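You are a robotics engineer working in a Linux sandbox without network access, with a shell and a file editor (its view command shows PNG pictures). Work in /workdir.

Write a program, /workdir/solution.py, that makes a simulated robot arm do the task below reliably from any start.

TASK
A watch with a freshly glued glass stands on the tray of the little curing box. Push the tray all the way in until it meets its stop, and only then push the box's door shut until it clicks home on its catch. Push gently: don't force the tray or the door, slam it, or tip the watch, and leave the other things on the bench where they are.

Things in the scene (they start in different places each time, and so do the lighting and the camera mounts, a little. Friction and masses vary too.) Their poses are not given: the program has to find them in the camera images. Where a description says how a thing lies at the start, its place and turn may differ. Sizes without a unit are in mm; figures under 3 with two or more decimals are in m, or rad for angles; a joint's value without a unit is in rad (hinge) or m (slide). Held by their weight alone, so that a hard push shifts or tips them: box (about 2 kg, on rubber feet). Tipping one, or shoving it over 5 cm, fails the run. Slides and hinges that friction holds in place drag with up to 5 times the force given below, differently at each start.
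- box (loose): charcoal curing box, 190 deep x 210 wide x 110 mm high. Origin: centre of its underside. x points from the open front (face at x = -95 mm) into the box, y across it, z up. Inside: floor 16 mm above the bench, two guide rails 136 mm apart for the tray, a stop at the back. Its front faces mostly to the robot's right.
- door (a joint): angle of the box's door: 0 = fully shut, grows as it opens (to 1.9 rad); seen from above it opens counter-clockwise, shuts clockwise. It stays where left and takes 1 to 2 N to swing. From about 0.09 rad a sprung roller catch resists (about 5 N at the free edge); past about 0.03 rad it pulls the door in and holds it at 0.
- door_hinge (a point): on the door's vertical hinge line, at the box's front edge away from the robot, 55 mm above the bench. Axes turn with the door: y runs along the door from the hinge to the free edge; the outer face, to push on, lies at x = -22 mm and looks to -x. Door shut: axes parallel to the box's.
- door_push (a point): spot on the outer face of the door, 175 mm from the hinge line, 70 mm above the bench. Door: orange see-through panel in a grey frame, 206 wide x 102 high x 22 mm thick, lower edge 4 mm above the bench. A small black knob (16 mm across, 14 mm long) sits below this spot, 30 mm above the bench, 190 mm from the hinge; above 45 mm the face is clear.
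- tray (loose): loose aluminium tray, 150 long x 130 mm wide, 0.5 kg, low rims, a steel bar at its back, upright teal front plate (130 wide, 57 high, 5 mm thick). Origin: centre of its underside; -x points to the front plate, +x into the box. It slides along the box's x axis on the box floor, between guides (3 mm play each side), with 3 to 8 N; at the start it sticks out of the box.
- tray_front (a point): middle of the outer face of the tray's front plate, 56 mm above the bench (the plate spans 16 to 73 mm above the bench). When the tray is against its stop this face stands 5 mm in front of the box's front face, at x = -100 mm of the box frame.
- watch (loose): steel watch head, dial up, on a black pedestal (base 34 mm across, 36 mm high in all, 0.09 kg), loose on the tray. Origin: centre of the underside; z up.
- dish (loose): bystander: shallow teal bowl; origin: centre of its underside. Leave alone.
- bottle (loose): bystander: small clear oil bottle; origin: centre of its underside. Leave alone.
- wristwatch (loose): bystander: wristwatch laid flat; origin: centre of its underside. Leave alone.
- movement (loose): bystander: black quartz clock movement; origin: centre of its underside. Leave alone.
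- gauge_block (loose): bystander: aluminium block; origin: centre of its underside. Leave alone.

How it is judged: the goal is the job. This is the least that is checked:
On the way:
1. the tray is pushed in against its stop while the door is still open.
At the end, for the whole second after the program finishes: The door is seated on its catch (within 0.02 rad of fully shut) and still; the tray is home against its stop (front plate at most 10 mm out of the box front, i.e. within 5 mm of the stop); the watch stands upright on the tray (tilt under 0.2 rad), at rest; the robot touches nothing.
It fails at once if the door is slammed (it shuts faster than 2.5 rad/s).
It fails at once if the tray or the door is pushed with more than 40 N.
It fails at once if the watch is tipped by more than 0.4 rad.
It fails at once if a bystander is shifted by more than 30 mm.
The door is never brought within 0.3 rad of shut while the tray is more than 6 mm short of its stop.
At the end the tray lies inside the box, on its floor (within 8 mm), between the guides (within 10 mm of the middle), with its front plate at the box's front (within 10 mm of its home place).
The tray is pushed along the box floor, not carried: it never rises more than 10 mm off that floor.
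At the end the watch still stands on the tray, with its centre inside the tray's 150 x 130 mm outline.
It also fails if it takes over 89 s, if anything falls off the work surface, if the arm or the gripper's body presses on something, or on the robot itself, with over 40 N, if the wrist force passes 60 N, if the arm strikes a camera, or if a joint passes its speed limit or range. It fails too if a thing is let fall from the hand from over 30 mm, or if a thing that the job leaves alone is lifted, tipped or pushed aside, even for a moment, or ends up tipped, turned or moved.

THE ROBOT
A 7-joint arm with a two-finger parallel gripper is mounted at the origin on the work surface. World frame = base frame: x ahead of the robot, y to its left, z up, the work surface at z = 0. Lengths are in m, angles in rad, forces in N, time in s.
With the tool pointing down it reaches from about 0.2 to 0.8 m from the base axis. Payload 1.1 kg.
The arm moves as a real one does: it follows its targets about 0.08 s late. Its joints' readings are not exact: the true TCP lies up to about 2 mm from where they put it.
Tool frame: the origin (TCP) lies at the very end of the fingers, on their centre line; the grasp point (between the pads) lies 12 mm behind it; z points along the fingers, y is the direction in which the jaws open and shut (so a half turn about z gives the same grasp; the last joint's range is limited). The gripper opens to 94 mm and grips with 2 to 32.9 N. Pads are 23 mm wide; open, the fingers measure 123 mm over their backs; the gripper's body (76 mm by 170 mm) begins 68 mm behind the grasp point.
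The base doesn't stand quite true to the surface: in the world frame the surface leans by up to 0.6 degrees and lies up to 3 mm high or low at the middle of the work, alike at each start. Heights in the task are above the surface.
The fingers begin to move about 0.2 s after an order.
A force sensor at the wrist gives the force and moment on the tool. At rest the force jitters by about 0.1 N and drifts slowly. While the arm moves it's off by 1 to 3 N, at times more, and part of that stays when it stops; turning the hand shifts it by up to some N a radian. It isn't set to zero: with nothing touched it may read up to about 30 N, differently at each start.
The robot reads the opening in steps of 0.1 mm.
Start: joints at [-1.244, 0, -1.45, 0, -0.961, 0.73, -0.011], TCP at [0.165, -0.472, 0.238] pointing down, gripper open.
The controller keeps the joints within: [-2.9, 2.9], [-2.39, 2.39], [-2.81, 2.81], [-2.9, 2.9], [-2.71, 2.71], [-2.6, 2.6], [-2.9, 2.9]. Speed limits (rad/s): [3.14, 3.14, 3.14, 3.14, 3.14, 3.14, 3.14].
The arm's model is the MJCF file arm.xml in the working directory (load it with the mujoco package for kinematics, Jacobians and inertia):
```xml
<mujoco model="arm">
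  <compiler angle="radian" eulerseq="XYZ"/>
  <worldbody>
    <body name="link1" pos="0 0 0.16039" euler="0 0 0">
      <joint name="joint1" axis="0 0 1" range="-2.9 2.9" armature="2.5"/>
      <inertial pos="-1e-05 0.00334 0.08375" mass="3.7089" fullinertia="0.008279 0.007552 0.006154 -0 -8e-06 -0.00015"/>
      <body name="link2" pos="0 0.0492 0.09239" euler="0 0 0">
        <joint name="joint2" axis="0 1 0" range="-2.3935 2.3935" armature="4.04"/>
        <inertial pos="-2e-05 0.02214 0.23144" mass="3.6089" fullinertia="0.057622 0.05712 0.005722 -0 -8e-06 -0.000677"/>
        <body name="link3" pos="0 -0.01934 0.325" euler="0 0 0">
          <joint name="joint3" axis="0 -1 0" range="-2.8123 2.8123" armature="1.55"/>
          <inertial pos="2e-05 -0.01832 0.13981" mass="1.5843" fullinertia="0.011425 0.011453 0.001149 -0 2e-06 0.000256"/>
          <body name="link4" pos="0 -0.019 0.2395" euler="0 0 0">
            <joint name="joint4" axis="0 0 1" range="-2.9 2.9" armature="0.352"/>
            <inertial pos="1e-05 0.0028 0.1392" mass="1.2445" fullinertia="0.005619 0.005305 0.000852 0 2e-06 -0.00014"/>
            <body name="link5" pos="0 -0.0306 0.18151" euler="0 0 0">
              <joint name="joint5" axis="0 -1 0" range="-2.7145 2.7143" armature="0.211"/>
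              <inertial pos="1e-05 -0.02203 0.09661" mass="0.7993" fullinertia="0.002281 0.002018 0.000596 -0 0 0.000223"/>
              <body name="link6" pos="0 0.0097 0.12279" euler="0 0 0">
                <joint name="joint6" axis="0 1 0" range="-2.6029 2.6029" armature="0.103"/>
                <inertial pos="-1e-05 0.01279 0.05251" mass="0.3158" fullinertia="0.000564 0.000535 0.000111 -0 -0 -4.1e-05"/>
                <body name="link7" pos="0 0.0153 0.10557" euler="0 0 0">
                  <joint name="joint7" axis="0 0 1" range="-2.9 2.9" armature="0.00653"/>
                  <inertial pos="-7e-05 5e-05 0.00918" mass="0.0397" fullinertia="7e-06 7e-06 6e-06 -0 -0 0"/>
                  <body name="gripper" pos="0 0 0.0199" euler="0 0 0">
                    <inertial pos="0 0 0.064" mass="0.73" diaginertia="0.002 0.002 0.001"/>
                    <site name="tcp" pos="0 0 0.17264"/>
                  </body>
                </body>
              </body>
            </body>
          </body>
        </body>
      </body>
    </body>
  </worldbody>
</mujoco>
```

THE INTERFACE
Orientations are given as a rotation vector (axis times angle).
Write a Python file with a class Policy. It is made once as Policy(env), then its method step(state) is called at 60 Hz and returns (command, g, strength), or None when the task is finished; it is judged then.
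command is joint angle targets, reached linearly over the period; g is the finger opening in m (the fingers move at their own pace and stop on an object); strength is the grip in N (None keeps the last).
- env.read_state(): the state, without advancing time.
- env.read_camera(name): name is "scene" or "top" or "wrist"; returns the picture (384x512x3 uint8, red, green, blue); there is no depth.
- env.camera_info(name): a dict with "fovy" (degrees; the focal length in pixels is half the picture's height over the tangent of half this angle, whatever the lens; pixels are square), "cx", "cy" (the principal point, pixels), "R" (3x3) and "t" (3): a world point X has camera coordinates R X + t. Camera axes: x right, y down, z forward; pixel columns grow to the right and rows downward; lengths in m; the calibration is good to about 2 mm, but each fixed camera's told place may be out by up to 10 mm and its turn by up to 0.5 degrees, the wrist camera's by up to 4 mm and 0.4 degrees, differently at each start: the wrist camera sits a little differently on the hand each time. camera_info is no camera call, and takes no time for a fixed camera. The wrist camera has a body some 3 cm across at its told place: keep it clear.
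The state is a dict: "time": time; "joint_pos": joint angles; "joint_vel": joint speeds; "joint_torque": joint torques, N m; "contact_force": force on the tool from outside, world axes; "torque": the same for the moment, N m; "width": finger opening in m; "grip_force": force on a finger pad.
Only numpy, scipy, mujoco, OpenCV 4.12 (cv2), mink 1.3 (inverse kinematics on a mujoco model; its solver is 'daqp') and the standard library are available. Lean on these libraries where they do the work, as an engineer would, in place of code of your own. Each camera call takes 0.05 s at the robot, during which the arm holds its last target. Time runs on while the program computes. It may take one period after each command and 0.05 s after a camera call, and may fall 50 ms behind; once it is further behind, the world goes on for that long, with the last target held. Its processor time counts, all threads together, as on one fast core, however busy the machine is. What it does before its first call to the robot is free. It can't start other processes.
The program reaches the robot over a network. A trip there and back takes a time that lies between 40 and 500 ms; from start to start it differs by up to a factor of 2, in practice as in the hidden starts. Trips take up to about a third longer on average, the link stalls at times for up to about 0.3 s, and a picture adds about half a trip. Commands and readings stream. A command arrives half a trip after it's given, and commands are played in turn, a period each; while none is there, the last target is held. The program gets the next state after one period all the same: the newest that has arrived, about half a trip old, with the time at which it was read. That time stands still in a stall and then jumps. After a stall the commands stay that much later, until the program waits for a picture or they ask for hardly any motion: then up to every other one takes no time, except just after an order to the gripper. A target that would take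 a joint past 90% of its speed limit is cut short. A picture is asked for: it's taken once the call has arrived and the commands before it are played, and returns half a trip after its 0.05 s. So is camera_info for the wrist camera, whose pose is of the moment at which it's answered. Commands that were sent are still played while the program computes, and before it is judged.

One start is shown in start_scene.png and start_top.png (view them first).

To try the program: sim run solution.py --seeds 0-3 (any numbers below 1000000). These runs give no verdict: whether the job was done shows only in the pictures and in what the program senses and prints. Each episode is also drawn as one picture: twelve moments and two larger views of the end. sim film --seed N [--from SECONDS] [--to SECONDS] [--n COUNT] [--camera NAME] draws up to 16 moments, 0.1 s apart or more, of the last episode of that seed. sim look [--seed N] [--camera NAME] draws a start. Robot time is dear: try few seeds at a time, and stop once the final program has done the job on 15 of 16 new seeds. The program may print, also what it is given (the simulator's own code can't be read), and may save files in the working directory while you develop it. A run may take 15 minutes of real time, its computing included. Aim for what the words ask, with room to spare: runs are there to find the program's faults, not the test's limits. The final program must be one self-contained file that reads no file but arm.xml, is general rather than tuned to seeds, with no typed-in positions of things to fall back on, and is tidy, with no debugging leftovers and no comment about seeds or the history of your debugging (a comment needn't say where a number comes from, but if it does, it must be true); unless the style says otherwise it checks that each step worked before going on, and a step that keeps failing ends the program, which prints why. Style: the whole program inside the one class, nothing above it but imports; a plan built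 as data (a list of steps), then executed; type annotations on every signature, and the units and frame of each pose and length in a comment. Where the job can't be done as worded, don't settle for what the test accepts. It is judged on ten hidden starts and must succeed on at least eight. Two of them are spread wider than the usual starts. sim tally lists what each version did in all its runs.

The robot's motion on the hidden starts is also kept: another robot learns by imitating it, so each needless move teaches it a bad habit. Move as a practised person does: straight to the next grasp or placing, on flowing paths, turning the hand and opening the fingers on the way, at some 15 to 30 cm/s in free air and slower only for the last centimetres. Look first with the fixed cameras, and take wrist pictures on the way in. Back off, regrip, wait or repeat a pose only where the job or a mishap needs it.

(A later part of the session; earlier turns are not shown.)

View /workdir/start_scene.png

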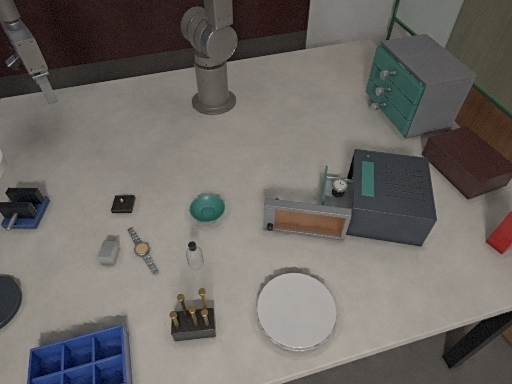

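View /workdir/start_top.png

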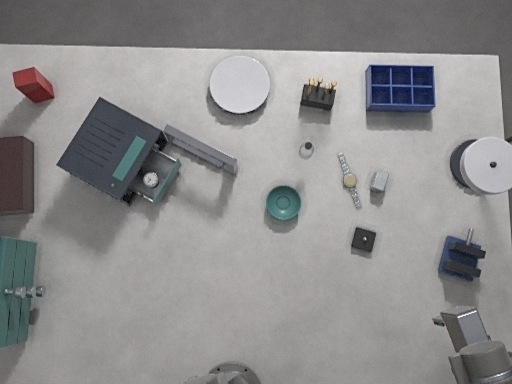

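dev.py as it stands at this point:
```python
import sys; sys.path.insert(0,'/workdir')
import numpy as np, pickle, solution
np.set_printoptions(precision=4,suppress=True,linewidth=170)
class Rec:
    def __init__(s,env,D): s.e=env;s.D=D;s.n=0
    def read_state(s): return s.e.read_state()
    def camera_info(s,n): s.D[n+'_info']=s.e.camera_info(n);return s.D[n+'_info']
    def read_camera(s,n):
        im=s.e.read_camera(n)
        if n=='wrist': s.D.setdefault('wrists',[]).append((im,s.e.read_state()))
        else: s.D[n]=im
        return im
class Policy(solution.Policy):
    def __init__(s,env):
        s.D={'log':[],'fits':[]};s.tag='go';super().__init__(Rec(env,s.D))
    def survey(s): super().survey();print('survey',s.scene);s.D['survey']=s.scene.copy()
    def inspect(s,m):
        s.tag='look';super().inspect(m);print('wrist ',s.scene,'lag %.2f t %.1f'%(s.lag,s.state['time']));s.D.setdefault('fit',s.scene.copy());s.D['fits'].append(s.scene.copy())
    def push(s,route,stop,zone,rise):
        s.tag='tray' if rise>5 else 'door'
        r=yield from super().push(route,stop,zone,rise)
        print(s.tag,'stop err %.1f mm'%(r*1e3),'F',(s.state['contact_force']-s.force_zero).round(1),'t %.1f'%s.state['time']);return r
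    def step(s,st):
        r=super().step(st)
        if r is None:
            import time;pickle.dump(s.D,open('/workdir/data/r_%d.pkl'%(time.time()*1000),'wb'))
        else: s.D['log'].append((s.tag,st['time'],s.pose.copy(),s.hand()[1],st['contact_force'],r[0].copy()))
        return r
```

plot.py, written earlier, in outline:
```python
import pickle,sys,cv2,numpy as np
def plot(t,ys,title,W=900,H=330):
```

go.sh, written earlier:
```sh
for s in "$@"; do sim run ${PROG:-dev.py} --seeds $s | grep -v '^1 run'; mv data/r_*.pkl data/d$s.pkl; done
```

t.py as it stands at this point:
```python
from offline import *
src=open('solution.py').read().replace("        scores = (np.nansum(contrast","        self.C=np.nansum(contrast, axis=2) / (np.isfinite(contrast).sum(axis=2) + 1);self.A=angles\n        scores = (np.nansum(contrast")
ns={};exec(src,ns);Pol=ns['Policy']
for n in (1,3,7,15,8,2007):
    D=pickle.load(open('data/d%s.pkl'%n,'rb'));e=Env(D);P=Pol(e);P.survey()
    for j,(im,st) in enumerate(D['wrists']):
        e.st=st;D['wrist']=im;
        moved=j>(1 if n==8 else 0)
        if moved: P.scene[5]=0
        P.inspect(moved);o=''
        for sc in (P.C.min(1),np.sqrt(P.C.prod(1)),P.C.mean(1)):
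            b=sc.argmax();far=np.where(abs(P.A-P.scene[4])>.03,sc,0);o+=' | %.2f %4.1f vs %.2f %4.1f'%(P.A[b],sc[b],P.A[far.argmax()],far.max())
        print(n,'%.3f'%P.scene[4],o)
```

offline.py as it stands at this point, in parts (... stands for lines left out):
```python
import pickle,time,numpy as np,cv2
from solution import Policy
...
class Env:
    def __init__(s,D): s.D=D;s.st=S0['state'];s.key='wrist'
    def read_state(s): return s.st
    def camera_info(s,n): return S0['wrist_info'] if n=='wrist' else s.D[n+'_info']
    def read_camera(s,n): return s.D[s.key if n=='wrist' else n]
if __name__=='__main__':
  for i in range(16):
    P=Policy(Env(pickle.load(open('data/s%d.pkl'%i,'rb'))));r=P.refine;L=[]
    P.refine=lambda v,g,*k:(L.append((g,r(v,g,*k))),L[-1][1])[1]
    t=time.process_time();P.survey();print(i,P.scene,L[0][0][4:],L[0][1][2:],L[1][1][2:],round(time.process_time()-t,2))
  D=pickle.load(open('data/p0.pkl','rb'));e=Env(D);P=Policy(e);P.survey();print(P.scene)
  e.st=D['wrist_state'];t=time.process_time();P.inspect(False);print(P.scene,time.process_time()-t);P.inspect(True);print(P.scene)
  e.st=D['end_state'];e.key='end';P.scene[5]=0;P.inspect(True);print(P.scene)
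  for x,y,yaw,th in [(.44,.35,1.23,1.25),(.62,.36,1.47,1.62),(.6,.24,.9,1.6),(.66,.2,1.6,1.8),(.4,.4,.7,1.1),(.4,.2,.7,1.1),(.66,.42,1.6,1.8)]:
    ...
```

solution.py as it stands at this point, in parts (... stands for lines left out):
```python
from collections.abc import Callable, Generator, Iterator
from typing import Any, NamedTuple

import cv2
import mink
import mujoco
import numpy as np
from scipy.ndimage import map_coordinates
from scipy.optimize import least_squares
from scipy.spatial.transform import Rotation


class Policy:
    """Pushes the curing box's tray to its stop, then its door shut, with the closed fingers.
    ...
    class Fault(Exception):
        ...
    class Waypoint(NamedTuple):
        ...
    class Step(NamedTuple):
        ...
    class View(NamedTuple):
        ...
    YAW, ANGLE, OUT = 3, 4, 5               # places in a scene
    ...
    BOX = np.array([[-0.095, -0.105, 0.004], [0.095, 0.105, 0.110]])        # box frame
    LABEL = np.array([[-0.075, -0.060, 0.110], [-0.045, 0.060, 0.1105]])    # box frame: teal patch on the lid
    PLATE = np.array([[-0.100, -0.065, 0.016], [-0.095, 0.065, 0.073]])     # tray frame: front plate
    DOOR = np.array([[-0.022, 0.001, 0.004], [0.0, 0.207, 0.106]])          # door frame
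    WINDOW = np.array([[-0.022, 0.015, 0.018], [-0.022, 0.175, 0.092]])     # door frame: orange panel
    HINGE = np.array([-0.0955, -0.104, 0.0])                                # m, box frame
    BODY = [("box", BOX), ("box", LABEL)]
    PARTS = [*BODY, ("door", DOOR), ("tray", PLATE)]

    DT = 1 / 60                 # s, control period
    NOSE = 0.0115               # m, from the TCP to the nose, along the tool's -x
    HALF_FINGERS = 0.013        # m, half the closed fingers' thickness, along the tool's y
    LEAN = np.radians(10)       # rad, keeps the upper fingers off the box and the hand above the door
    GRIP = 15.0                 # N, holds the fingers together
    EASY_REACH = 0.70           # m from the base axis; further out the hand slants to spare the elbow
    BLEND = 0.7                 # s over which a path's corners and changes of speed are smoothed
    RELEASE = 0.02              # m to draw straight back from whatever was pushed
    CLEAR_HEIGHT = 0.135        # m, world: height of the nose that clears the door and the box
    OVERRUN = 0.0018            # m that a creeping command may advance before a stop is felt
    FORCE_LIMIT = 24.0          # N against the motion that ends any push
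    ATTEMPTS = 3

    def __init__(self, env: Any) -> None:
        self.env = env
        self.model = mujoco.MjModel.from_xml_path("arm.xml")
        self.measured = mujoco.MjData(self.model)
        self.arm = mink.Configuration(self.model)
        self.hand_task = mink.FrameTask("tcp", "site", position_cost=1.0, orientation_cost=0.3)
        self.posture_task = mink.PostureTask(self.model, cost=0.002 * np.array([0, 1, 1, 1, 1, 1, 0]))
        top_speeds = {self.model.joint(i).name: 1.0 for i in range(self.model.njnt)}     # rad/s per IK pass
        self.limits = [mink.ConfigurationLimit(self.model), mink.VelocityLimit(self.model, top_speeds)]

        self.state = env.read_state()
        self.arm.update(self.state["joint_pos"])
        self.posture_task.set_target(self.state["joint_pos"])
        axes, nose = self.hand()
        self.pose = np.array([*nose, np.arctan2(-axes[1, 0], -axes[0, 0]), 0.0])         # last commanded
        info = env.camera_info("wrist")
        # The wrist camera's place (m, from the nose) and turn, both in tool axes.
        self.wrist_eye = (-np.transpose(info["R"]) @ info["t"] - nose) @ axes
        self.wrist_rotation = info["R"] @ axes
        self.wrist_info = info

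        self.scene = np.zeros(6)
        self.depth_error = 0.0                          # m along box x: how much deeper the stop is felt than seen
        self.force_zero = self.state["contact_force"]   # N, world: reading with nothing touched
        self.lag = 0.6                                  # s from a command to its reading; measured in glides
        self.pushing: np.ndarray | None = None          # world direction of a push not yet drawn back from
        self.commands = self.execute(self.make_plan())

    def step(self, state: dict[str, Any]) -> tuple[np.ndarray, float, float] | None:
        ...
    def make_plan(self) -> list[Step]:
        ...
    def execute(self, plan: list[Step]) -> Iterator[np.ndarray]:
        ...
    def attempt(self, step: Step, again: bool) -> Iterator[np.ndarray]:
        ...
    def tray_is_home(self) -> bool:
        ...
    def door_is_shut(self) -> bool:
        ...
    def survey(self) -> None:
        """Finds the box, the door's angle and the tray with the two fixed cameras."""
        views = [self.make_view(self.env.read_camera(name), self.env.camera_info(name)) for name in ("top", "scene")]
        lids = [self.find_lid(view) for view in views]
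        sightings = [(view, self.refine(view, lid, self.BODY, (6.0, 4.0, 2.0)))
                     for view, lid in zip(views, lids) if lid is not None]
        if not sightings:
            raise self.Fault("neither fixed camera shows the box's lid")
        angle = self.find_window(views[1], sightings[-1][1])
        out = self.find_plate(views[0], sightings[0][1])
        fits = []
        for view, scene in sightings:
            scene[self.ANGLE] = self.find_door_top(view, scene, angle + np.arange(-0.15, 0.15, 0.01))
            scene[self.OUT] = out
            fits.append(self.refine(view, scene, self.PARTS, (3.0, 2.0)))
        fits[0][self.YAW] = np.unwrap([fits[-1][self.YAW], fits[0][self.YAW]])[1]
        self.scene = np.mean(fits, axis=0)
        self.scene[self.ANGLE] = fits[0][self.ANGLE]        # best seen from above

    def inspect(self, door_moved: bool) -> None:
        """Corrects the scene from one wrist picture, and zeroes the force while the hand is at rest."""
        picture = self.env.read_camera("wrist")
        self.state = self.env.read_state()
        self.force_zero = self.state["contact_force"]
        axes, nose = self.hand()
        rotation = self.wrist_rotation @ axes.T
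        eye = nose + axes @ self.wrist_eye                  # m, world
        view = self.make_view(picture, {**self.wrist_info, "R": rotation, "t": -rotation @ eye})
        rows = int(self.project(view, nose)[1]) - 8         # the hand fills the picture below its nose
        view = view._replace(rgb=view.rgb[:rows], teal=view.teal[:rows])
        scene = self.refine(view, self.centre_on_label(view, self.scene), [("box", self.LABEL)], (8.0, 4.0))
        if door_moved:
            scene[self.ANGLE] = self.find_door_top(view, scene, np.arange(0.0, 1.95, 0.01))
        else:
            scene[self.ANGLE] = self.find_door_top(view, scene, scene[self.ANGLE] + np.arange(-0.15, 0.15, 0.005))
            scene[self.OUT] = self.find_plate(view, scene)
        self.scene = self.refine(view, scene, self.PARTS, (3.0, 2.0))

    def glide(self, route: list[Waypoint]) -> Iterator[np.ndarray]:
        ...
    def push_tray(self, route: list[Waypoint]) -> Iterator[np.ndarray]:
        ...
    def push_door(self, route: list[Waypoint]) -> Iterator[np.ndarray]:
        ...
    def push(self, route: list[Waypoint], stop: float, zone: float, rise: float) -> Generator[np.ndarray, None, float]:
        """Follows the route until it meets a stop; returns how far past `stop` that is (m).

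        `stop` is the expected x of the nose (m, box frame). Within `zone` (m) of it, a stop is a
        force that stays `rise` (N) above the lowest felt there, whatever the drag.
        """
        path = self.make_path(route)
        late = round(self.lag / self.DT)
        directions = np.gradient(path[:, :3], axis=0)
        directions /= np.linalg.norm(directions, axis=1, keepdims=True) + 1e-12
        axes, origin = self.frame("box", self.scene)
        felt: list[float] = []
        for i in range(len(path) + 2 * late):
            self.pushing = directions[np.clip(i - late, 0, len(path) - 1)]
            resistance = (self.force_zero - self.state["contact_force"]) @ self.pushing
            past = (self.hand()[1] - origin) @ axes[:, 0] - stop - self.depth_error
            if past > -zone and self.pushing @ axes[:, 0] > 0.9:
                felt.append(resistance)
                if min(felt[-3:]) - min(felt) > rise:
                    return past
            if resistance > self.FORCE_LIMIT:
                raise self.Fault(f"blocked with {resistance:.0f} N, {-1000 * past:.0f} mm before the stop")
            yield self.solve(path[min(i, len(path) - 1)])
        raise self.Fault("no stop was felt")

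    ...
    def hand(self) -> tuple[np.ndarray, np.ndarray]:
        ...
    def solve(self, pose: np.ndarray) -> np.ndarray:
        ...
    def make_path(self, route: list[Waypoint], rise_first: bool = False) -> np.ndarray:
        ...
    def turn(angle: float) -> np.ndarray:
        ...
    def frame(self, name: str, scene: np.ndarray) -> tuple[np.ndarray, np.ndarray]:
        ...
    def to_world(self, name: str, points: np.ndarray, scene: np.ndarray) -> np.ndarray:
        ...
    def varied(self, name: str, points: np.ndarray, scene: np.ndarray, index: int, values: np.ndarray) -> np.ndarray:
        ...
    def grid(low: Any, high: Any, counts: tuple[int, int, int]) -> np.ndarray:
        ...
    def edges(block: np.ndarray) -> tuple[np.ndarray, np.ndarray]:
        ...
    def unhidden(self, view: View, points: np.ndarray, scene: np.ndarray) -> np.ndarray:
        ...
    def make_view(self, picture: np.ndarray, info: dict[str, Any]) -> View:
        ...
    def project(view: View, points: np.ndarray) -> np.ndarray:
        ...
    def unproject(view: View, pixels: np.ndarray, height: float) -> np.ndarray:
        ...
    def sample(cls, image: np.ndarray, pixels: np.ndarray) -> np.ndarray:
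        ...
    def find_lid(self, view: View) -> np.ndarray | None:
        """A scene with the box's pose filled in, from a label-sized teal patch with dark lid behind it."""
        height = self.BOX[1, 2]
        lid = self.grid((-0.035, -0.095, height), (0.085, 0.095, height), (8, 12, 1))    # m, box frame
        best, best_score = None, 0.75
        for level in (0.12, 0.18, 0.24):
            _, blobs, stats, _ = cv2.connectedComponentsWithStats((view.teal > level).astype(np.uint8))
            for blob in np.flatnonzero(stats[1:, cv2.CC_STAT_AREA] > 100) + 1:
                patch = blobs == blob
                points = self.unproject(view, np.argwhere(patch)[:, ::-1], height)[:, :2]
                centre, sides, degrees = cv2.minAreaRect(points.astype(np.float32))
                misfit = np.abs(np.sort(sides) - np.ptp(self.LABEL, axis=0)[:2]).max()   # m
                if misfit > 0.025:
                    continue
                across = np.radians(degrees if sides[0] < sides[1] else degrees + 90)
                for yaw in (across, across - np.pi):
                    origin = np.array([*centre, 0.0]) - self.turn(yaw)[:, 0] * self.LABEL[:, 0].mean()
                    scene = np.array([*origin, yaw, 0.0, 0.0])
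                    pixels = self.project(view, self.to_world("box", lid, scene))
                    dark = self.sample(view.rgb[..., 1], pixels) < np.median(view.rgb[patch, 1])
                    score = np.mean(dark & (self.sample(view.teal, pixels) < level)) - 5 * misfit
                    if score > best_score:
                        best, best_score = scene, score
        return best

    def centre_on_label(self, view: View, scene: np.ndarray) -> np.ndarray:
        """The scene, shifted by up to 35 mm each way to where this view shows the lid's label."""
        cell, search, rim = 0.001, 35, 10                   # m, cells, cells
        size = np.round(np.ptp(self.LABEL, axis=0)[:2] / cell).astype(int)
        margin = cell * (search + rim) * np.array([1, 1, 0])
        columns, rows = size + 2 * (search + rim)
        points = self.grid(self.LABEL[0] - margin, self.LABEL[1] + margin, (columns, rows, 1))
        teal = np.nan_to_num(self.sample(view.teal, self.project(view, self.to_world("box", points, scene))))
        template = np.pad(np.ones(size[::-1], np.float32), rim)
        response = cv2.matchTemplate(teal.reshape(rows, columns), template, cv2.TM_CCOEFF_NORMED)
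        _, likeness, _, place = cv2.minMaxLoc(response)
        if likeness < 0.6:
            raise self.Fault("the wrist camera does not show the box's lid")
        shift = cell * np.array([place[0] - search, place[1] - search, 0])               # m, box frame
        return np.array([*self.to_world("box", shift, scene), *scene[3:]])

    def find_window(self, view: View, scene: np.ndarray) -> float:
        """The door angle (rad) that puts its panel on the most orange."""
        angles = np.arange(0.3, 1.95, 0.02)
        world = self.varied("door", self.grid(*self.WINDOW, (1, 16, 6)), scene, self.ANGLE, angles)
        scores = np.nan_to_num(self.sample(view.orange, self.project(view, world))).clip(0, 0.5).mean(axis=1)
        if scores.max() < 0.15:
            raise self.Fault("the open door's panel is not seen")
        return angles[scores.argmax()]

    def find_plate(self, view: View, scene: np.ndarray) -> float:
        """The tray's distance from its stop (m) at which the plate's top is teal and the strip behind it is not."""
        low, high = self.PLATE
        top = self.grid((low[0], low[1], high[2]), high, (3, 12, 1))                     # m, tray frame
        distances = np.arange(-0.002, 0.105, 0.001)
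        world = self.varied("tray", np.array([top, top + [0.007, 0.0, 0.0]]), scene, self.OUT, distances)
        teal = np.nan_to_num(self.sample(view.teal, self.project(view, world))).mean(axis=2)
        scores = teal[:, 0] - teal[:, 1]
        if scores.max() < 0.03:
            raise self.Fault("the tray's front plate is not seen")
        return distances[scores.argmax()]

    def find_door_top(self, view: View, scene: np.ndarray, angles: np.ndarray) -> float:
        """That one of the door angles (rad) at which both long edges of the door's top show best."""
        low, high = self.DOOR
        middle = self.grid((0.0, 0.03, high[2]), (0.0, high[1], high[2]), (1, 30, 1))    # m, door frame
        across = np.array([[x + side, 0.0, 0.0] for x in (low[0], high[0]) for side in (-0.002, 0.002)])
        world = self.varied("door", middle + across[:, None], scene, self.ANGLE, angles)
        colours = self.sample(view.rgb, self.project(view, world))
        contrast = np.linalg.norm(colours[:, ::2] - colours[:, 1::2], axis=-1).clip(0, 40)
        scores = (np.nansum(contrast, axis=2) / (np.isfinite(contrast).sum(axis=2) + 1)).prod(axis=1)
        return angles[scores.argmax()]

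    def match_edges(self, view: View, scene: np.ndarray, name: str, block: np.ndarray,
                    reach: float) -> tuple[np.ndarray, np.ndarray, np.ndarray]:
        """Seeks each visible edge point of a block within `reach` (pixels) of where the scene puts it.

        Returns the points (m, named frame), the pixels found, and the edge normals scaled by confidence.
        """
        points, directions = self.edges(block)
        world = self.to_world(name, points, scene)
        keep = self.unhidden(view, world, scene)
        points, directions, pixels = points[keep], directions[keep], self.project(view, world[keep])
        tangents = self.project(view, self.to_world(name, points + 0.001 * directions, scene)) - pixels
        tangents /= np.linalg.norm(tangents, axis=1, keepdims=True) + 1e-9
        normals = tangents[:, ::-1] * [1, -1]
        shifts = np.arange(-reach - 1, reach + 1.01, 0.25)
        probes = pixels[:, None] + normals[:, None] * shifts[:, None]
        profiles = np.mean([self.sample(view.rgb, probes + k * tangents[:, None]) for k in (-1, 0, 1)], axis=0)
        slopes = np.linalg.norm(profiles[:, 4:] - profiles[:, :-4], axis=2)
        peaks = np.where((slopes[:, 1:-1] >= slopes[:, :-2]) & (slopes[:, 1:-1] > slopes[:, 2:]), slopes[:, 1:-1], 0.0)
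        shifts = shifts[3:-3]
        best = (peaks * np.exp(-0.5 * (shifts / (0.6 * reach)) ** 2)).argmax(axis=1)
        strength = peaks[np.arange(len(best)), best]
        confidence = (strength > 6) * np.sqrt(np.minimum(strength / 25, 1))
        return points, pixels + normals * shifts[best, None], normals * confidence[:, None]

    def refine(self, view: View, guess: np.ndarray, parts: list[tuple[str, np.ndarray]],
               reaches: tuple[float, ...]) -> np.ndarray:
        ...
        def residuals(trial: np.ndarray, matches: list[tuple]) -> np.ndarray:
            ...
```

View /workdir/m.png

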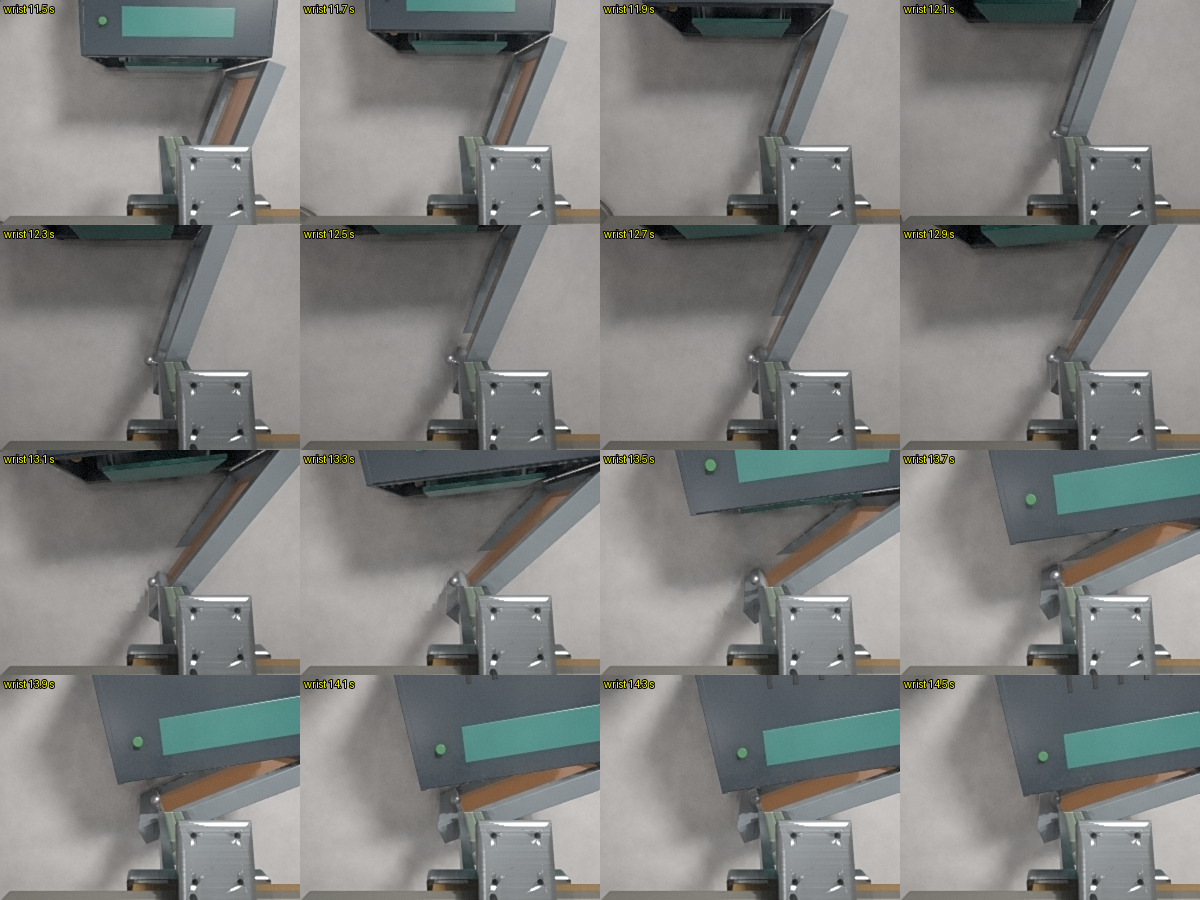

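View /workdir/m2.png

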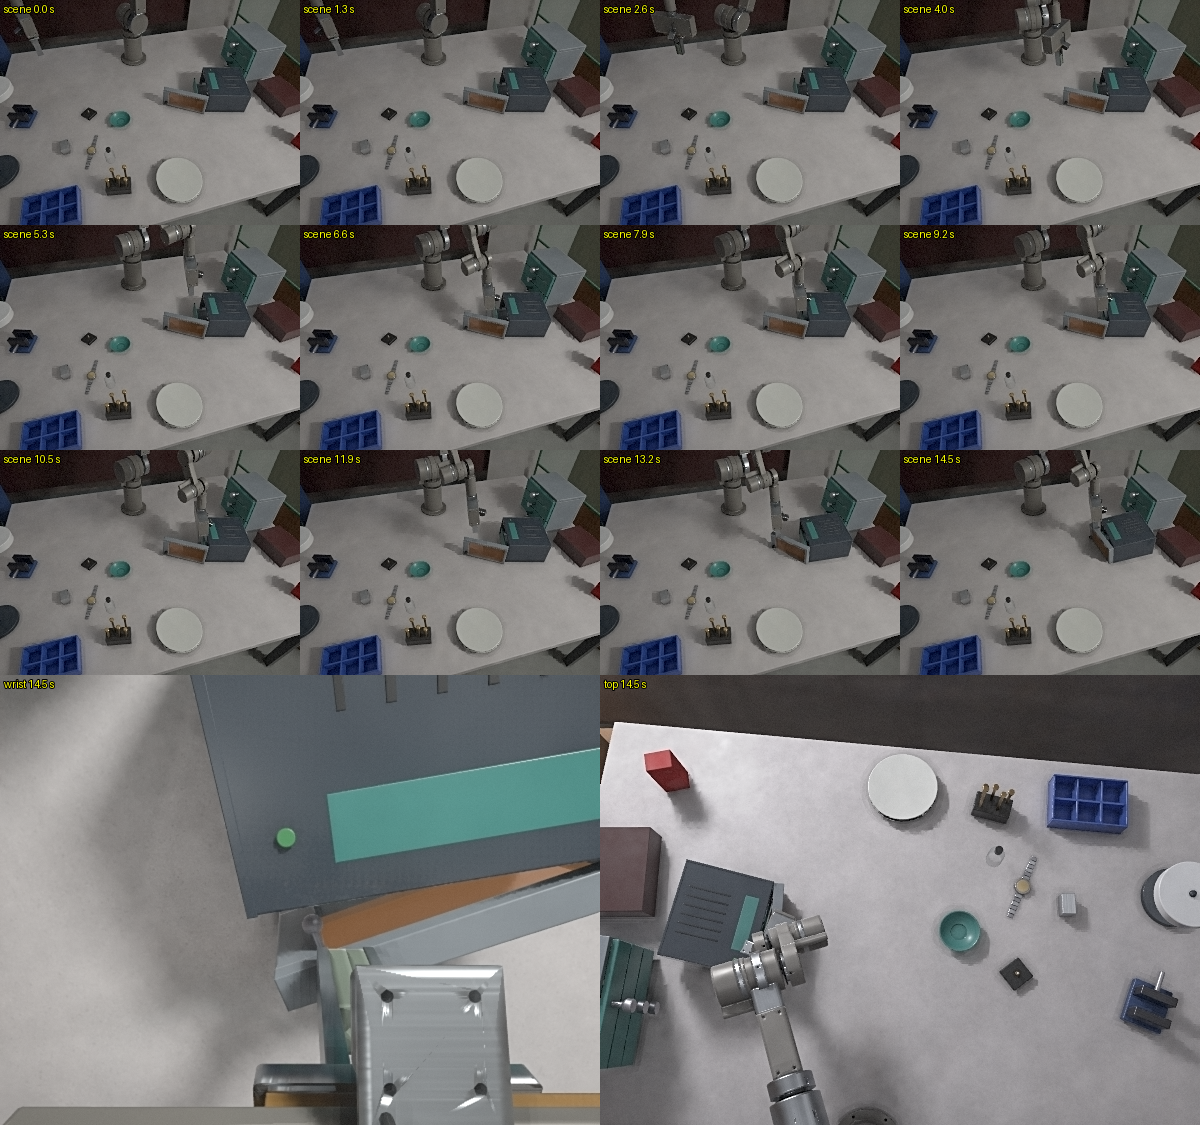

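```bash
cd /workdir; cat > lookonly.py <<'E'
import sys; sys.path.insert(0,'/workdir')
import dev
class Policy(dev.Policy):
    def make_plan(s): return super().make_plan()[:2]
E
PROG=lookonly.py bash go.sh 3003; cat > t.py <<'E'
from offline import *
from plot import plot
src=open('solution.py').read().replace("        scores = (np.nansum(contrast","        self.C=np.nansum(contrast, axis=2) / (np.isfinite(contrast).sum(axis=2) + 1);self.A=angles\n        scores = (np.nansum(contrast").replace("        if scores.max() < 0.15:","        self.W=angles,scores\n        if scores.max() < 0.15:")
ns={};exec(src,ns);Pol=ns['Policy']
D=pickle.load(open('data/d3003.pkl','rb'));e=Env(D);P=Pol(e);r=P.refine;L=[]
P.refine=lambda v,g,*k:(L.append((v,r(v,g,*k),g.copy())),L[-1][1].copy())[1]
P.survey();D['wrist'],e.st=D['wrists'][0];P.inspect(False)
for l in L: print(l[2],l[1])
o=[]
for (v,s,_),n in zip((L[2],L[3],L[5]),('top','scene','wrist')):
    P.find_door_top(v,s,np.arange(.6,1.9,.01));k=3 if n!='wrist' else 1.5
    a=cv2.resize(D[n][...,::-1],None,fx=k,fy=k,interpolation=cv2.INTER_CUBIC)
    for part,b in P.PARTS:
        w=P.to_world(part,P.edges(b)[0],s);w=w[P.unhidden(v,w,s)]
        for p in P.project(v,w): cv2.circle(a,tuple(((p+.5)*k-.5).round().astype(int).tolist()),1,(0,0,255),-1)
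    c=P.project(v,P.to_world('box',np.array([-.1,0,.06]),s))*k
    o.append(np.vstack([cv2.getRectSubPix(a,(640,480),(float(c[0]),float(c[1]))),plot(P.A,[*P.C.T,np.sqrt(P.C.prod(1))],n,640),plot(P.W[0],[P.W[1]],'orange',640)]))
cv2.imwrite('m.png',np.hstack(o))
E
python t.py
```

View /workdir/m.png

```text
seed 3003: ran (6.39 s, 0.16 s of it while the program computed)
  peaks (forces smoothed over 0.04 s; joint_speed as a share of its limit): {'wrist_N': 1.69, 'joint_speed': 0.25}
  printed:
    survey [ 0.4594  0.3638 -0.      1.3003  1.0693  0.038 ]
    wrist  [0.4548 0.3616 0.0036 1.2965 0.9291 0.0377] lag 0.42 t 4.9
    Done: the tray is home (stop felt +0.0 mm from where it was seen) and the door is shut (seen at +0.929 rad).
seed 3003 drawn, picture: /workdir/pics/film_42_3003.png
[0.4586 0.3636 0.     1.297  0.     0.    ] [ 0.4594  0.364  -0.0005  1.3004  0.      0.    ]
[ 0.4594  0.364  -0.0005  1.3004  1.08    0.035 ] [ 0.4594  0.3638 -0.      1.3003  1.0693  0.038 ]
[ 0.4547  0.362  -0.      1.3003  1.0693  0.038 ] [0.4548 0.3614 0.004  1.2975 1.0693 0.038 ]
[0.4548 0.3614 0.004  1.2975 0.9293 0.037 ] [0.4548 0.3616 0.0036 1.2965 0.9291 0.0377]
Traceback (most recent call last):
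  File "/workdir/t.py", line 10, in <module>
    for (v,s,_),n in zip((L[2],L[3],L[5]),('top','scene','wrist')):
                                    ~^^^
IndexError: list index out of range
```

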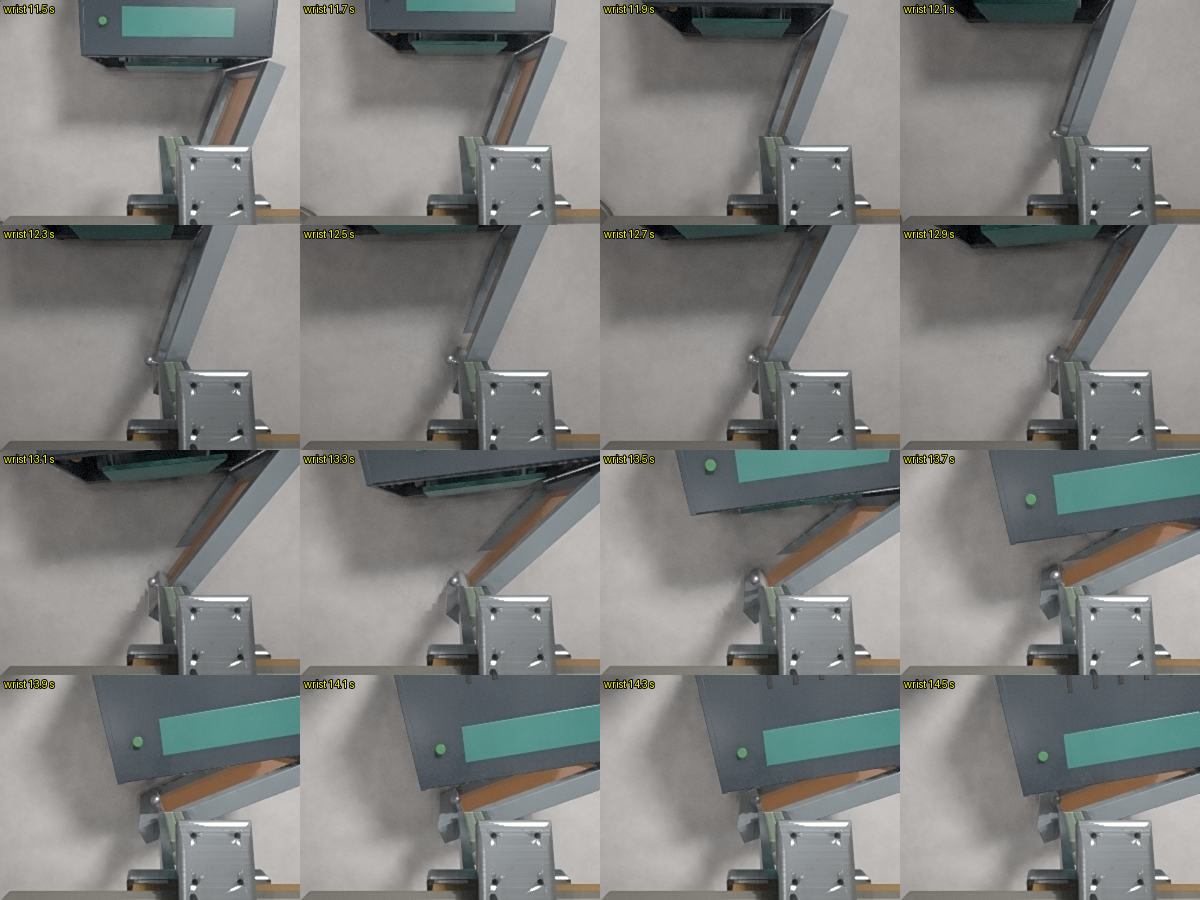

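```bash
cd /workdir; cat > t2.py <<'E'
from offline import *
from plot import plot
src=open('solution.py').read().replace("        scores = (np.nansum(contrast","        self.C=np.nansum(contrast, axis=2) / (np.isfinite(contrast).sum(axis=2) + 1);self.A=angles\n        scores = (np.nansum(contrast").replace("        if scores.max() < 0.15:","        self.W=angles,scores\n        if scores.max() < 0.15:").replace("                if misfit > 0.025:","                if misfit<.06: print(level,centre,sides)\n                if misfit > 0.025:").replace("                    if score > best_score","                    print('  score',score)\n                    if score > best_score")
ns={};exec(src,ns);Pol=ns['Policy']
D=pickle.load(open('data/d3003.pkl','rb'));e=Env(D);P=Pol(e)
V=[P.make_view(D[n],D[n+'_info']) for n in('top','scene')]
l=P.find_lid(V[0]);print('scene');print(P.find_lid(V[1]));t=P.refine(V[0],l,P.BODY,(6.,4.,2.));s=P.refine(V[1],P.centre_on_label(V[1],t),P.BODY,(6.,4.,2.));print(t,s,P.find_window(V[1],s))
o=[plot(P.W[0],[P.W[1]],'orange',640)];P.find_door_top(V[0],t,np.arange(.5,1.95,.01));o.append(plot(P.A,[*P.C.T,np.sqrt(P.C.prod(1))],'top',640))
P.scene=t;P.scene[4:]=1.25,.038;D['wrist'],e.st=D['wrists'][0];P.inspect(True);print(P.scene);o.append(plot(P.A,[*P.C.T,np.sqrt(P.C.prod(1))],'wrist',640))
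a=cv2.resize(D['scene'][90:230,240:480,::-1],None,fx=4,fy=4);b=cv2.resize(cv2.cvtColor((V[1].teal*500).clip(0,255).astype(np.uint8),8)[90:230,240:480],None,fx=4,fy=4)
cv2.imwrite('m.png',np.vstack([np.hstack(o),np.hstack([a,b])]))
E
python t2.py
```

View /workdir/m.png

```text
0.12 (0.443263977766037, 0.3057129681110382) (0.043135154992341995, 0.13291743397712708)
  score 0.93432422503829
  score 0.8197408917049567
0.12 (0.47675949335098267, -0.1584622859954834) (0.09039436280727386, 0.08948644995689392)
0.12 (0.4161089062690735, 0.2217995822429657) (0.019943393766880035, 0.12161325663328171)
  score 0.44971696883440015
  score -0.03986636449893315
0.12 (0.3319827914237976, 0.5312923789024353) (0.1370370090007782, 0.0803043469786644)
0.12 (0.36145323514938354, -0.5612098574638367) (0.07304642349481583, 0.026908643543720245)
0.12 (0.1954624503850937, 0.5134992599487305) (0.12331943958997726, 0.059418708086013794)
0.18 (0.8070307374000549, -0.4846040904521942) (0.10246793180704117, 0.04994496330618858)
  score -0.09972481653094292
  score -0.09972481653094292
0.18 (0.4434815049171448, 0.3060782253742218) (0.03710627183318138, 0.12603074312210083)
  score 0.9644686408340931
  score 0.8811353075007597
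0.18 (0.47672173380851746, -0.15848186612129211) (0.08537279069423676, 0.08465221524238586)
0.18 (0.41698718070983887, 0.22120091319084167) (0.009843610227108002, 0.11032159626483917)
  score 0.46171805113554
  score -0.07994861553112666
0.18 (0.3312550187110901, 0.5351527333259583) (0.1318722814321518, 0.0724492147564888)
0.18 (0.19412852823734283, 0.5144607424736023) (0.116028793156147, 0.056991610676050186)
0.24 (0.4424285590648651, 0.30586788058280945) (0.03145739808678627, 0.11787771433591843)
  score 0.9893885716795922
  score 0.9581385716795922
0.24 (0.47879382967948914, -0.15586179494857788) (0.08103480190038681, 0.08316309005022049)
0.24 (0.3537865877151489, 0.5556690096855164) (0.0743739977478981, 0.04147689789533615)
0.24 (0.1898309290409088, 0.5202253460884094) (0.10490909218788147, 0.047388382256031036)
  score -0.07652524461348852
  score -0.014025244613488516
scene
0.12 (0.36770597100257874, 0.8215193152427673) (0.14320485293865204, 0.03611915931105614)
  score 0.14439240197340647
  score 0.3735590686400731
0.12 (0.44567418098449707, 0.22435955703258514) (0.02318202331662178, 0.10515186190605164)
  score 0.46742597619692483
  score -0.032574023803075135
0.12 (0.45972558856010437, -0.5235841870307922) (0.05781469866633415, 0.08864982426166534)
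0.12 (0.5561889410018921, -0.1583367884159088) (0.08801750093698502, 0.08771950006484985)
0.18 (0.3722347617149353, 0.8203142285346985) (0.1341695785522461, 0.03129452466964722)
  score 0.1791521072387695
  score 0.4291521072387695
0.18 (0.42192041873931885, 0.32372942566871643) (0.047999609261751175, 0.1633683145046234)
0.18 (0.45026150345802307, 0.22366079688072205) (0.016869833692908287, 0.0883919894695282)
0.18 (0.5563052296638489, -0.15865641832351685) (0.08428842574357986, 0.08166033774614334)
0.18 (0.46315309405326843, -0.5244309902191162) (0.051344890147447586, 0.07273757457733154)
0.24 (0.3726012706756592, 0.8173124194145203) (0.12511104345321655, 0.022895904257893562)
  score -0.03552047871053218
  score 0.45406285462280116
0.24 (0.42692863941192627, 0.3222340941429138) (0.04235081002116203, 0.1451566070318222)
0.24 (0.5577226281166077, -0.15797977149486542) (0.07812900841236115, 0.08302927762269974)
None
[ 0.4594  0.364  -0.0005  1.3004  0.      0.    ] [0.4533 0.3749 0.0042 1.2858 0.     0.    ] 1.2400000000000009
[0.455  0.3613 0.004  1.2931 1.2746 0.0374]
```

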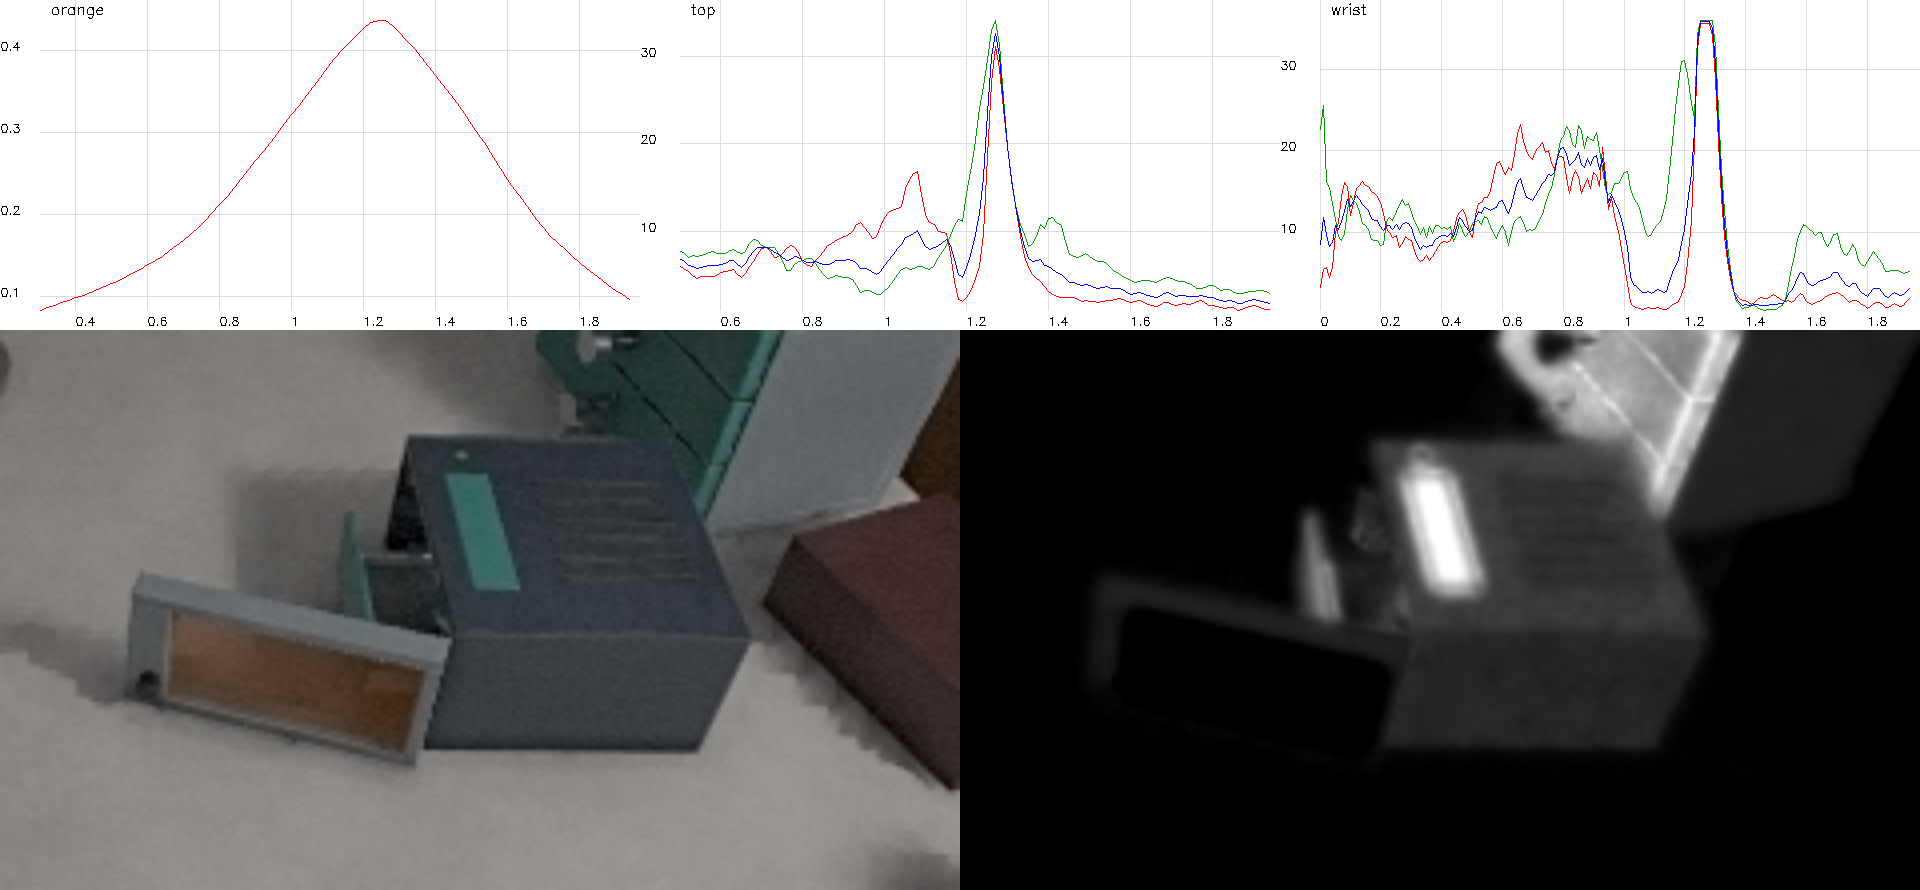

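```bash
cd /workdir; python - <<'E'
s=open('solution.py').read()
def rep(a,b):
    global s
    assert s.count(a)==1,a
    s=s.replace(a,b)
def between(a,b,new):
    global s
    i=s.index(a);j=s.index(b,i);s=s[:i]+new+s[j:]
rep("import map_coordinates","import map_coordinates, maximum_filter1d")
rep("""    PARTS = [*BODY, ("door", DOOR), ("tray", PLATE)]
""","""    PARTS = [*BODY, ("door", DOOR), ("tray", PLATE)]
    DOOR_ANGLES = np.arange(0.0, 1.95, 0.01)                                # rad, the door's whole swing
""")
rep("""        self.depth_error = 0.0    ""","""        self.door_evidence = np.ones_like(self.DOOR_ANGLES)     # the fixed cameras' support for each angle
        self.depth_error = 0.0    """)
between("        views = [self.make_view(self.env","    def inspect(",'''        top, side = (self.make_view(self.env.read_camera(name), self.env.camera_info(name))
                     for name in ("top", "scene"))
        lid = self.find_lid(top)
        if lid is None:
            lid = self.find_lid(side)
        if lid is None:
            raise self.Fault("neither fixed camera shows the box's lid")
        # Each camera has its own calibration error, so door and tray are sought from its own fit of the box.
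        top_fit, side_fit = (self.refine(view, self.centre_on_label(view, lid), self.BODY, (6.0, 4.0, 2.0))
                             for view in (top, side))
        evidence = self.door_edge_scores(top, top_fit) * self.door_panel_scores(side, side_fit)
        self.door_evidence = maximum_filter1d(evidence, 9)
        self.scene = (top_fit + side_fit) / 2
        self.scene[self.ANGLE] = self.DOOR_ANGLES[evidence.argmax()]
        self.scene[self.OUT] = self.find_plate(top, top_fit)

''')
between("        if door_moved:\n","        self.scene = self.refine(view, scene, self.PARTS",'''        scores = self.door_edge_scores(view, scene)
        best = (scores if door_moved else scores * self.door_evidence).argmax()
        if scores[best] < 6.0:
            raise self.Fault("the wrist camera does not show the door")
        scene[self.ANGLE] = self.DOOR_ANGLES[best]
        if not door_moved:
            scene[self.OUT] = self.find_plate(view, scene)
''')
between("                across = np.radians(degrees","        return best",'''                # The box's front faces the robot's right, so its x axis lies between 0 and pi.
                yaw = np.radians(degrees if sides[0] < sides[1] else degrees + 90) % np.pi
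                origin = np.array([*centre, 0.0]) - self.turn(yaw)[:, 0] * self.LABEL[:, 0].mean()
                scene = np.array([*origin, yaw, 0.0, 0.0])
                pixels = self.project(view, self.to_world("box", lid, scene))
                dark = self.sample(view.rgb[..., 1], pixels) < np.median(view.rgb[patch, 1])
                score = np.mean(dark & (self.sample(view.teal, pixels) < level)) - 5 * misfit
                if score > best_score:
                    best, best_score = scene, score
''')
rep("for level in (0.12, 0.18, 0.24):","for level in (0.12, 0.18, 0.24, 0.30, 0.36):")
rep("up to 35 mm","up to 45 mm");rep("0.001, 35, 10","0.001, 45, 10")
rep('"the wrist camera does not show the box\'s lid"','"the label on the box\'s lid is not where it was expected"')
between("    def find_window(","    def find_plate(",'''    def door_panel_scores(self, view: View, scene: np.ndarray) -> np.ndarray:
        """For each of DOOR_ANGLES, how orange the picture is where the door's panel would be."""
        world = self.varied("door", self.grid(*self.WINDOW, (1, 16, 6)), scene, self.ANGLE, self.DOOR_ANGLES)
        return np.nan_to_num(self.sample(view.orange, self.project(view, world))).clip(0.02, 0.5).mean(axis=1)

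''')
rep('''    def find_door_top(self, view: View, scene: np.ndarray, angles: np.ndarray) -> float:
        """That one of the door angles (rad) at which both long edges of the door's top show best."""''','''    def door_edge_scores(self, view: View, scene: np.ndarray) -> np.ndarray:
        """For each of DOOR_ANGLES, the contrast (grey levels) where the long edges of the door's top would be."""''')
rep("scene, self.ANGLE, angles)\n        colours","scene, self.ANGLE, self.DOOR_ANGLES)\n        colours")
between("        scores = (np.nansum(contrast","    def match_edges",'''        per_edge = np.nansum(contrast, axis=2) / (np.isfinite(contrast).sum(axis=2) + 1)
        return np.sqrt(per_edge.prod(axis=1))

''')
rep("""    FORCE_LIMIT = 24.0          # N against the motion that ends any push""","""    FORCE_LIMIT = 28.0          # N, in any direction, that ends a push""")
rep("""            resistance = (self.force_zero - self.state["contact_force"]) @ self.pushing
""","""            force = self.force_zero - self.state["contact_force"]       # N, world: exerted by the hand
""")
rep("felt.append(resistance)","felt.append(force @ self.pushing)")
rep("""            if resistance > self.FORCE_LIMIT:
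                raise self.Fault(f"blocked with {resistance:.0f} N, {-1000 * past:.0f} mm before the stop")
""","""            drawn_back = (i - late) * self.DT > self.BLEND              # the last push's force is gone
            if drawn_back and np.linalg.norm(force) > self.FORCE_LIMIT:
                raise self.Fault(f"blocked with {np.linalg.norm(force):.0f} N, {-1000 * past:.0f} mm before the stop")
""")
open('solution.py','w').write(s)
E
awk 'length>120{print FNR}' solution.py
for s in $(seq 160 259); do for c in top scene; do f=$(sim look --seed $s --camera $c | cut -d' ' -f2); mv $f looks/${s}_$c.png; done; done
cat > t.py <<'E'
from offline import *
src=open('solution.py').read().replace("        if likeness <","        self.dbl=likeness\n        if likeness <").replace("0.001, 45, 10","0.001, getattr(self,'srch',45), 10").replace("        if scores.max() < 0.03:","        self.pl=scores.max()\n        if scores.max() < 0.03:").replace("        return best\n","        self.bs=best_score\n        return best\n")
ns={};exec(src,ns);Pol=ns['Policy'];A=Pol.DOOR_ANGLES
def spy(P):
    P.S=[]
    for n in('door_edge_scores','door_panel_scores'):
        def w(*a,f=getattr(P,n)): P.S.append(f(*a));return P.S[-1]
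        setattr(P,n,w)
def marg(sc): return np.where(abs(A-A[sc.argmax()])>.1,sc,0).max()/sc.max()
B=pickle.load(open('data/s3.pkl','rb'));R=[]
for i in range(100,260):
    D=dict(B)
    for n in('top','scene'): D[n]=cv2.imread('looks/%d_%s.png'%(i,n))[...,::-1].copy()
    P=Pol(Env(D));P.srch=170;spy(P)      # wide search: these pictures come without their own calibration
    try: P.survey()
    except Exception as e: print(i,e);continue
    R.append([P.bs,P.dbl,P.pl,A[P.S[0].argmax()]-P.scene[4],A[P.S[1].argmax()]-P.scene[4],marg(P.S[0]*P.S[1]),*P.scene[3:]])
    if abs(R[-1][3])>.03 or abs(R[-1][4])>.15 or R[-1][5]>.6: print(i,np.array(R[-1]))
print(np.min(R,0),np.median(R,0),np.max(R,0),sep='\n')
for i in range(16):
    P=Pol(Env(pickle.load(open('data/s%d.pkl'%i,'rb'))));spy(P);P.survey();print(i,P.scene,round(P.dbl,2),A[P.S[1].argmax()].round(2),marg(P.S[0]*P.S[1]).round(2))
for n in (1,3,7,15,8,2007,3003):
    D=pickle.load(open('data/d%s.pkl'%n,'rb'));e=Env(D);P=Pol(e);spy(P);P.survey();print(n,P.scene)
    for j,(im,st) in enumerate(D['wrists']):
        e.st=st;D['wrist']=im;moved=j>(1 if n==8 else 0)
        if moved: P.scene[5]=0
        P.inspect(moved);print('   ',P.scene,marg(P.S[-1]).round(2),marg(P.S[-1]*(1 if moved else P.door_evidence)).round(2))
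E
python t.py
```

```text
129 [ 0.9774  0.8233  0.0898  0.     -0.12    0.6608  1.4686  1.53    0.031 ]
196 [ 0.989   0.82    0.0673  0.     -0.05    0.6166  1.4569  1.25    0.069 ]
201 [ 0.9787  0.7936  0.0857  0.     -0.08    0.6297  1.2808  1.49    0.048 ]
212 [ 0.9758  0.8292  0.0686  0.     -0.05    0.6116  1.3904  1.28    0.061 ]
214 [ 0.9805  0.7208  0.0613  0.     -0.13    0.6839  1.3948  1.41    0.031 ]
238 [ 0.9737  0.8343  0.0864 -1.52   -0.06    0.827   1.2403  1.52    0.039 ]
243 [ 0.9833  0.8278  0.0731 -1.31   -0.07    0.5571  1.458   1.32    0.054 ]
255 [ 0.9776  0.8344  0.086   0.     -0.07    0.6628  1.2319  1.45    0.039 ]
[ 0.9691  0.7054  0.0516 -1.52   -0.13    0.2307  0.8232  1.21    0.02  ]
[ 0.9796  0.8344  0.0792  0.     -0.05    0.4316  1.1951  1.43    0.045 ]
[0.9964 0.8696 0.1129 0.01   0.     0.827  1.5637 1.62   0.071 ]
0 [0.5321 0.3305 0.0091 1.4717 1.32   0.045 ] 0.84 1.3 0.35
1 [0.5204 0.2968 0.0114 0.8541 1.53   0.027 ] 0.84 1.52 0.35
2 [0.5109 0.3812 0.0089 0.9062 1.45   0.034 ] 0.84 1.45 0.35
3 [0.4401 0.3497 0.0023 1.2283 1.25   0.048 ] 0.82 1.22 0.33
4 [0.5032 0.3618 0.0039 0.898  1.46   0.052 ] 0.85 1.44 0.39
5 [0.6131 0.3438 0.0043 1.031  1.23   0.051 ] 0.84 1.21 0.35
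6 [0.4967 0.3814 0.0028 1.1037 1.6    0.039 ] 0.84 1.57 0.4
7 [0.6066 0.2772 0.0042 0.9965 1.33   0.027 ] 0.85 1.31 0.47
8 [ 0.5205  0.33   -0.0003  1.3628  1.56    0.052 ] 0.84 1.53 0.38
9 [0.5448 0.3134 0.0088 1.3557 1.49   0.025 ] 0.85 1.47 0.37
10 [0.5973 0.2437 0.0041 0.9428 1.42   0.063 ] 0.86 1.39 0.36
11 [0.6197 0.3015 0.0015 0.8705 1.27   0.024 ] 0.86 1.25 0.37
12 [0.5477 0.3627 0.0024 0.9607 1.34   0.06  ] 0.84 1.32 0.37
13 [0.6113 0.3589 0.0091 1.0177 1.23   0.025 ] 0.84 1.21 0.41
14 [0.4838 0.3746 0.0087 1.4145 1.47   0.043 ] 0.84 1.45 0.41
15 [0.5483 0.3434 0.0065 0.8758 1.44   0.064 ] 0.83 1.43 0.3
1 [0.532  0.3306 0.009  1.4711 1.32   0.045 ]
    [0.5326 0.327  0.0048 1.4696 1.329  0.0505] 0.55 0.1
    [ 0.5313  0.3268  0.0046  1.4744 -0.0041  0.    ] 0.29 0.29
3 [0.4401 0.3496 0.0024 1.2285 1.25   0.048 ]
    [0.4401 0.3559 0.0058 1.2373 1.2381 0.0502] 0.62 0.09
    [ 0.439   0.3547  0.0055  1.2327 -0.0056  0.    ] 0.31 0.31
7 [0.6068 0.2771 0.0042 0.9966 1.33   0.027 ]
    [0.6081 0.2775 0.0049 0.9975 1.334  0.0303] 0.62 0.1
    [ 0.6069  0.2777  0.005   1.     -0.0074  0.    ] 0.25 0.25
15 [0.5482 0.3434 0.0066 0.8756 1.44   0.064 ]
    [0.5455 0.3459 0.0066 0.8772 1.4342 0.0631] 0.62 0.1
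    [ 0.5448  0.3452  0.0052  0.8821 -0.0014 -0.    ] 0.21 0.21
8 [0.5207 0.3298 0.0001 1.3602 1.56   0.052 ]
    [0.5152 0.3341 0.006  1.369  1.5459 0.0526] 0.59 0.16
    [0.5142 0.3333 0.0051 1.3672 1.5459 0.0072] 0.63 0.15
    [ 0.5142  0.3334  0.0052  1.3602  0.624  -0.0004] 0.61 0.61
    [ 0.5141  0.3333  0.0055  1.3637 -0.0048  0.    ] 0.4 0.4
2007 [0.4471 0.2656 0.0021 1.2827 1.33   0.04  ]
    [0.4537 0.2647 0.0029 1.2799 1.3215 0.0421] 0.68 0.16
    [ 0.4526  0.2647  0.003   1.2833 -0.0036  0.    ] 0.26 0.26
3003 [0.4563 0.3694 0.0019 1.2932 1.27   0.035 ]
    [0.455  0.3613 0.004  1.293  1.2748 0.0374] 0.57 0.07
```

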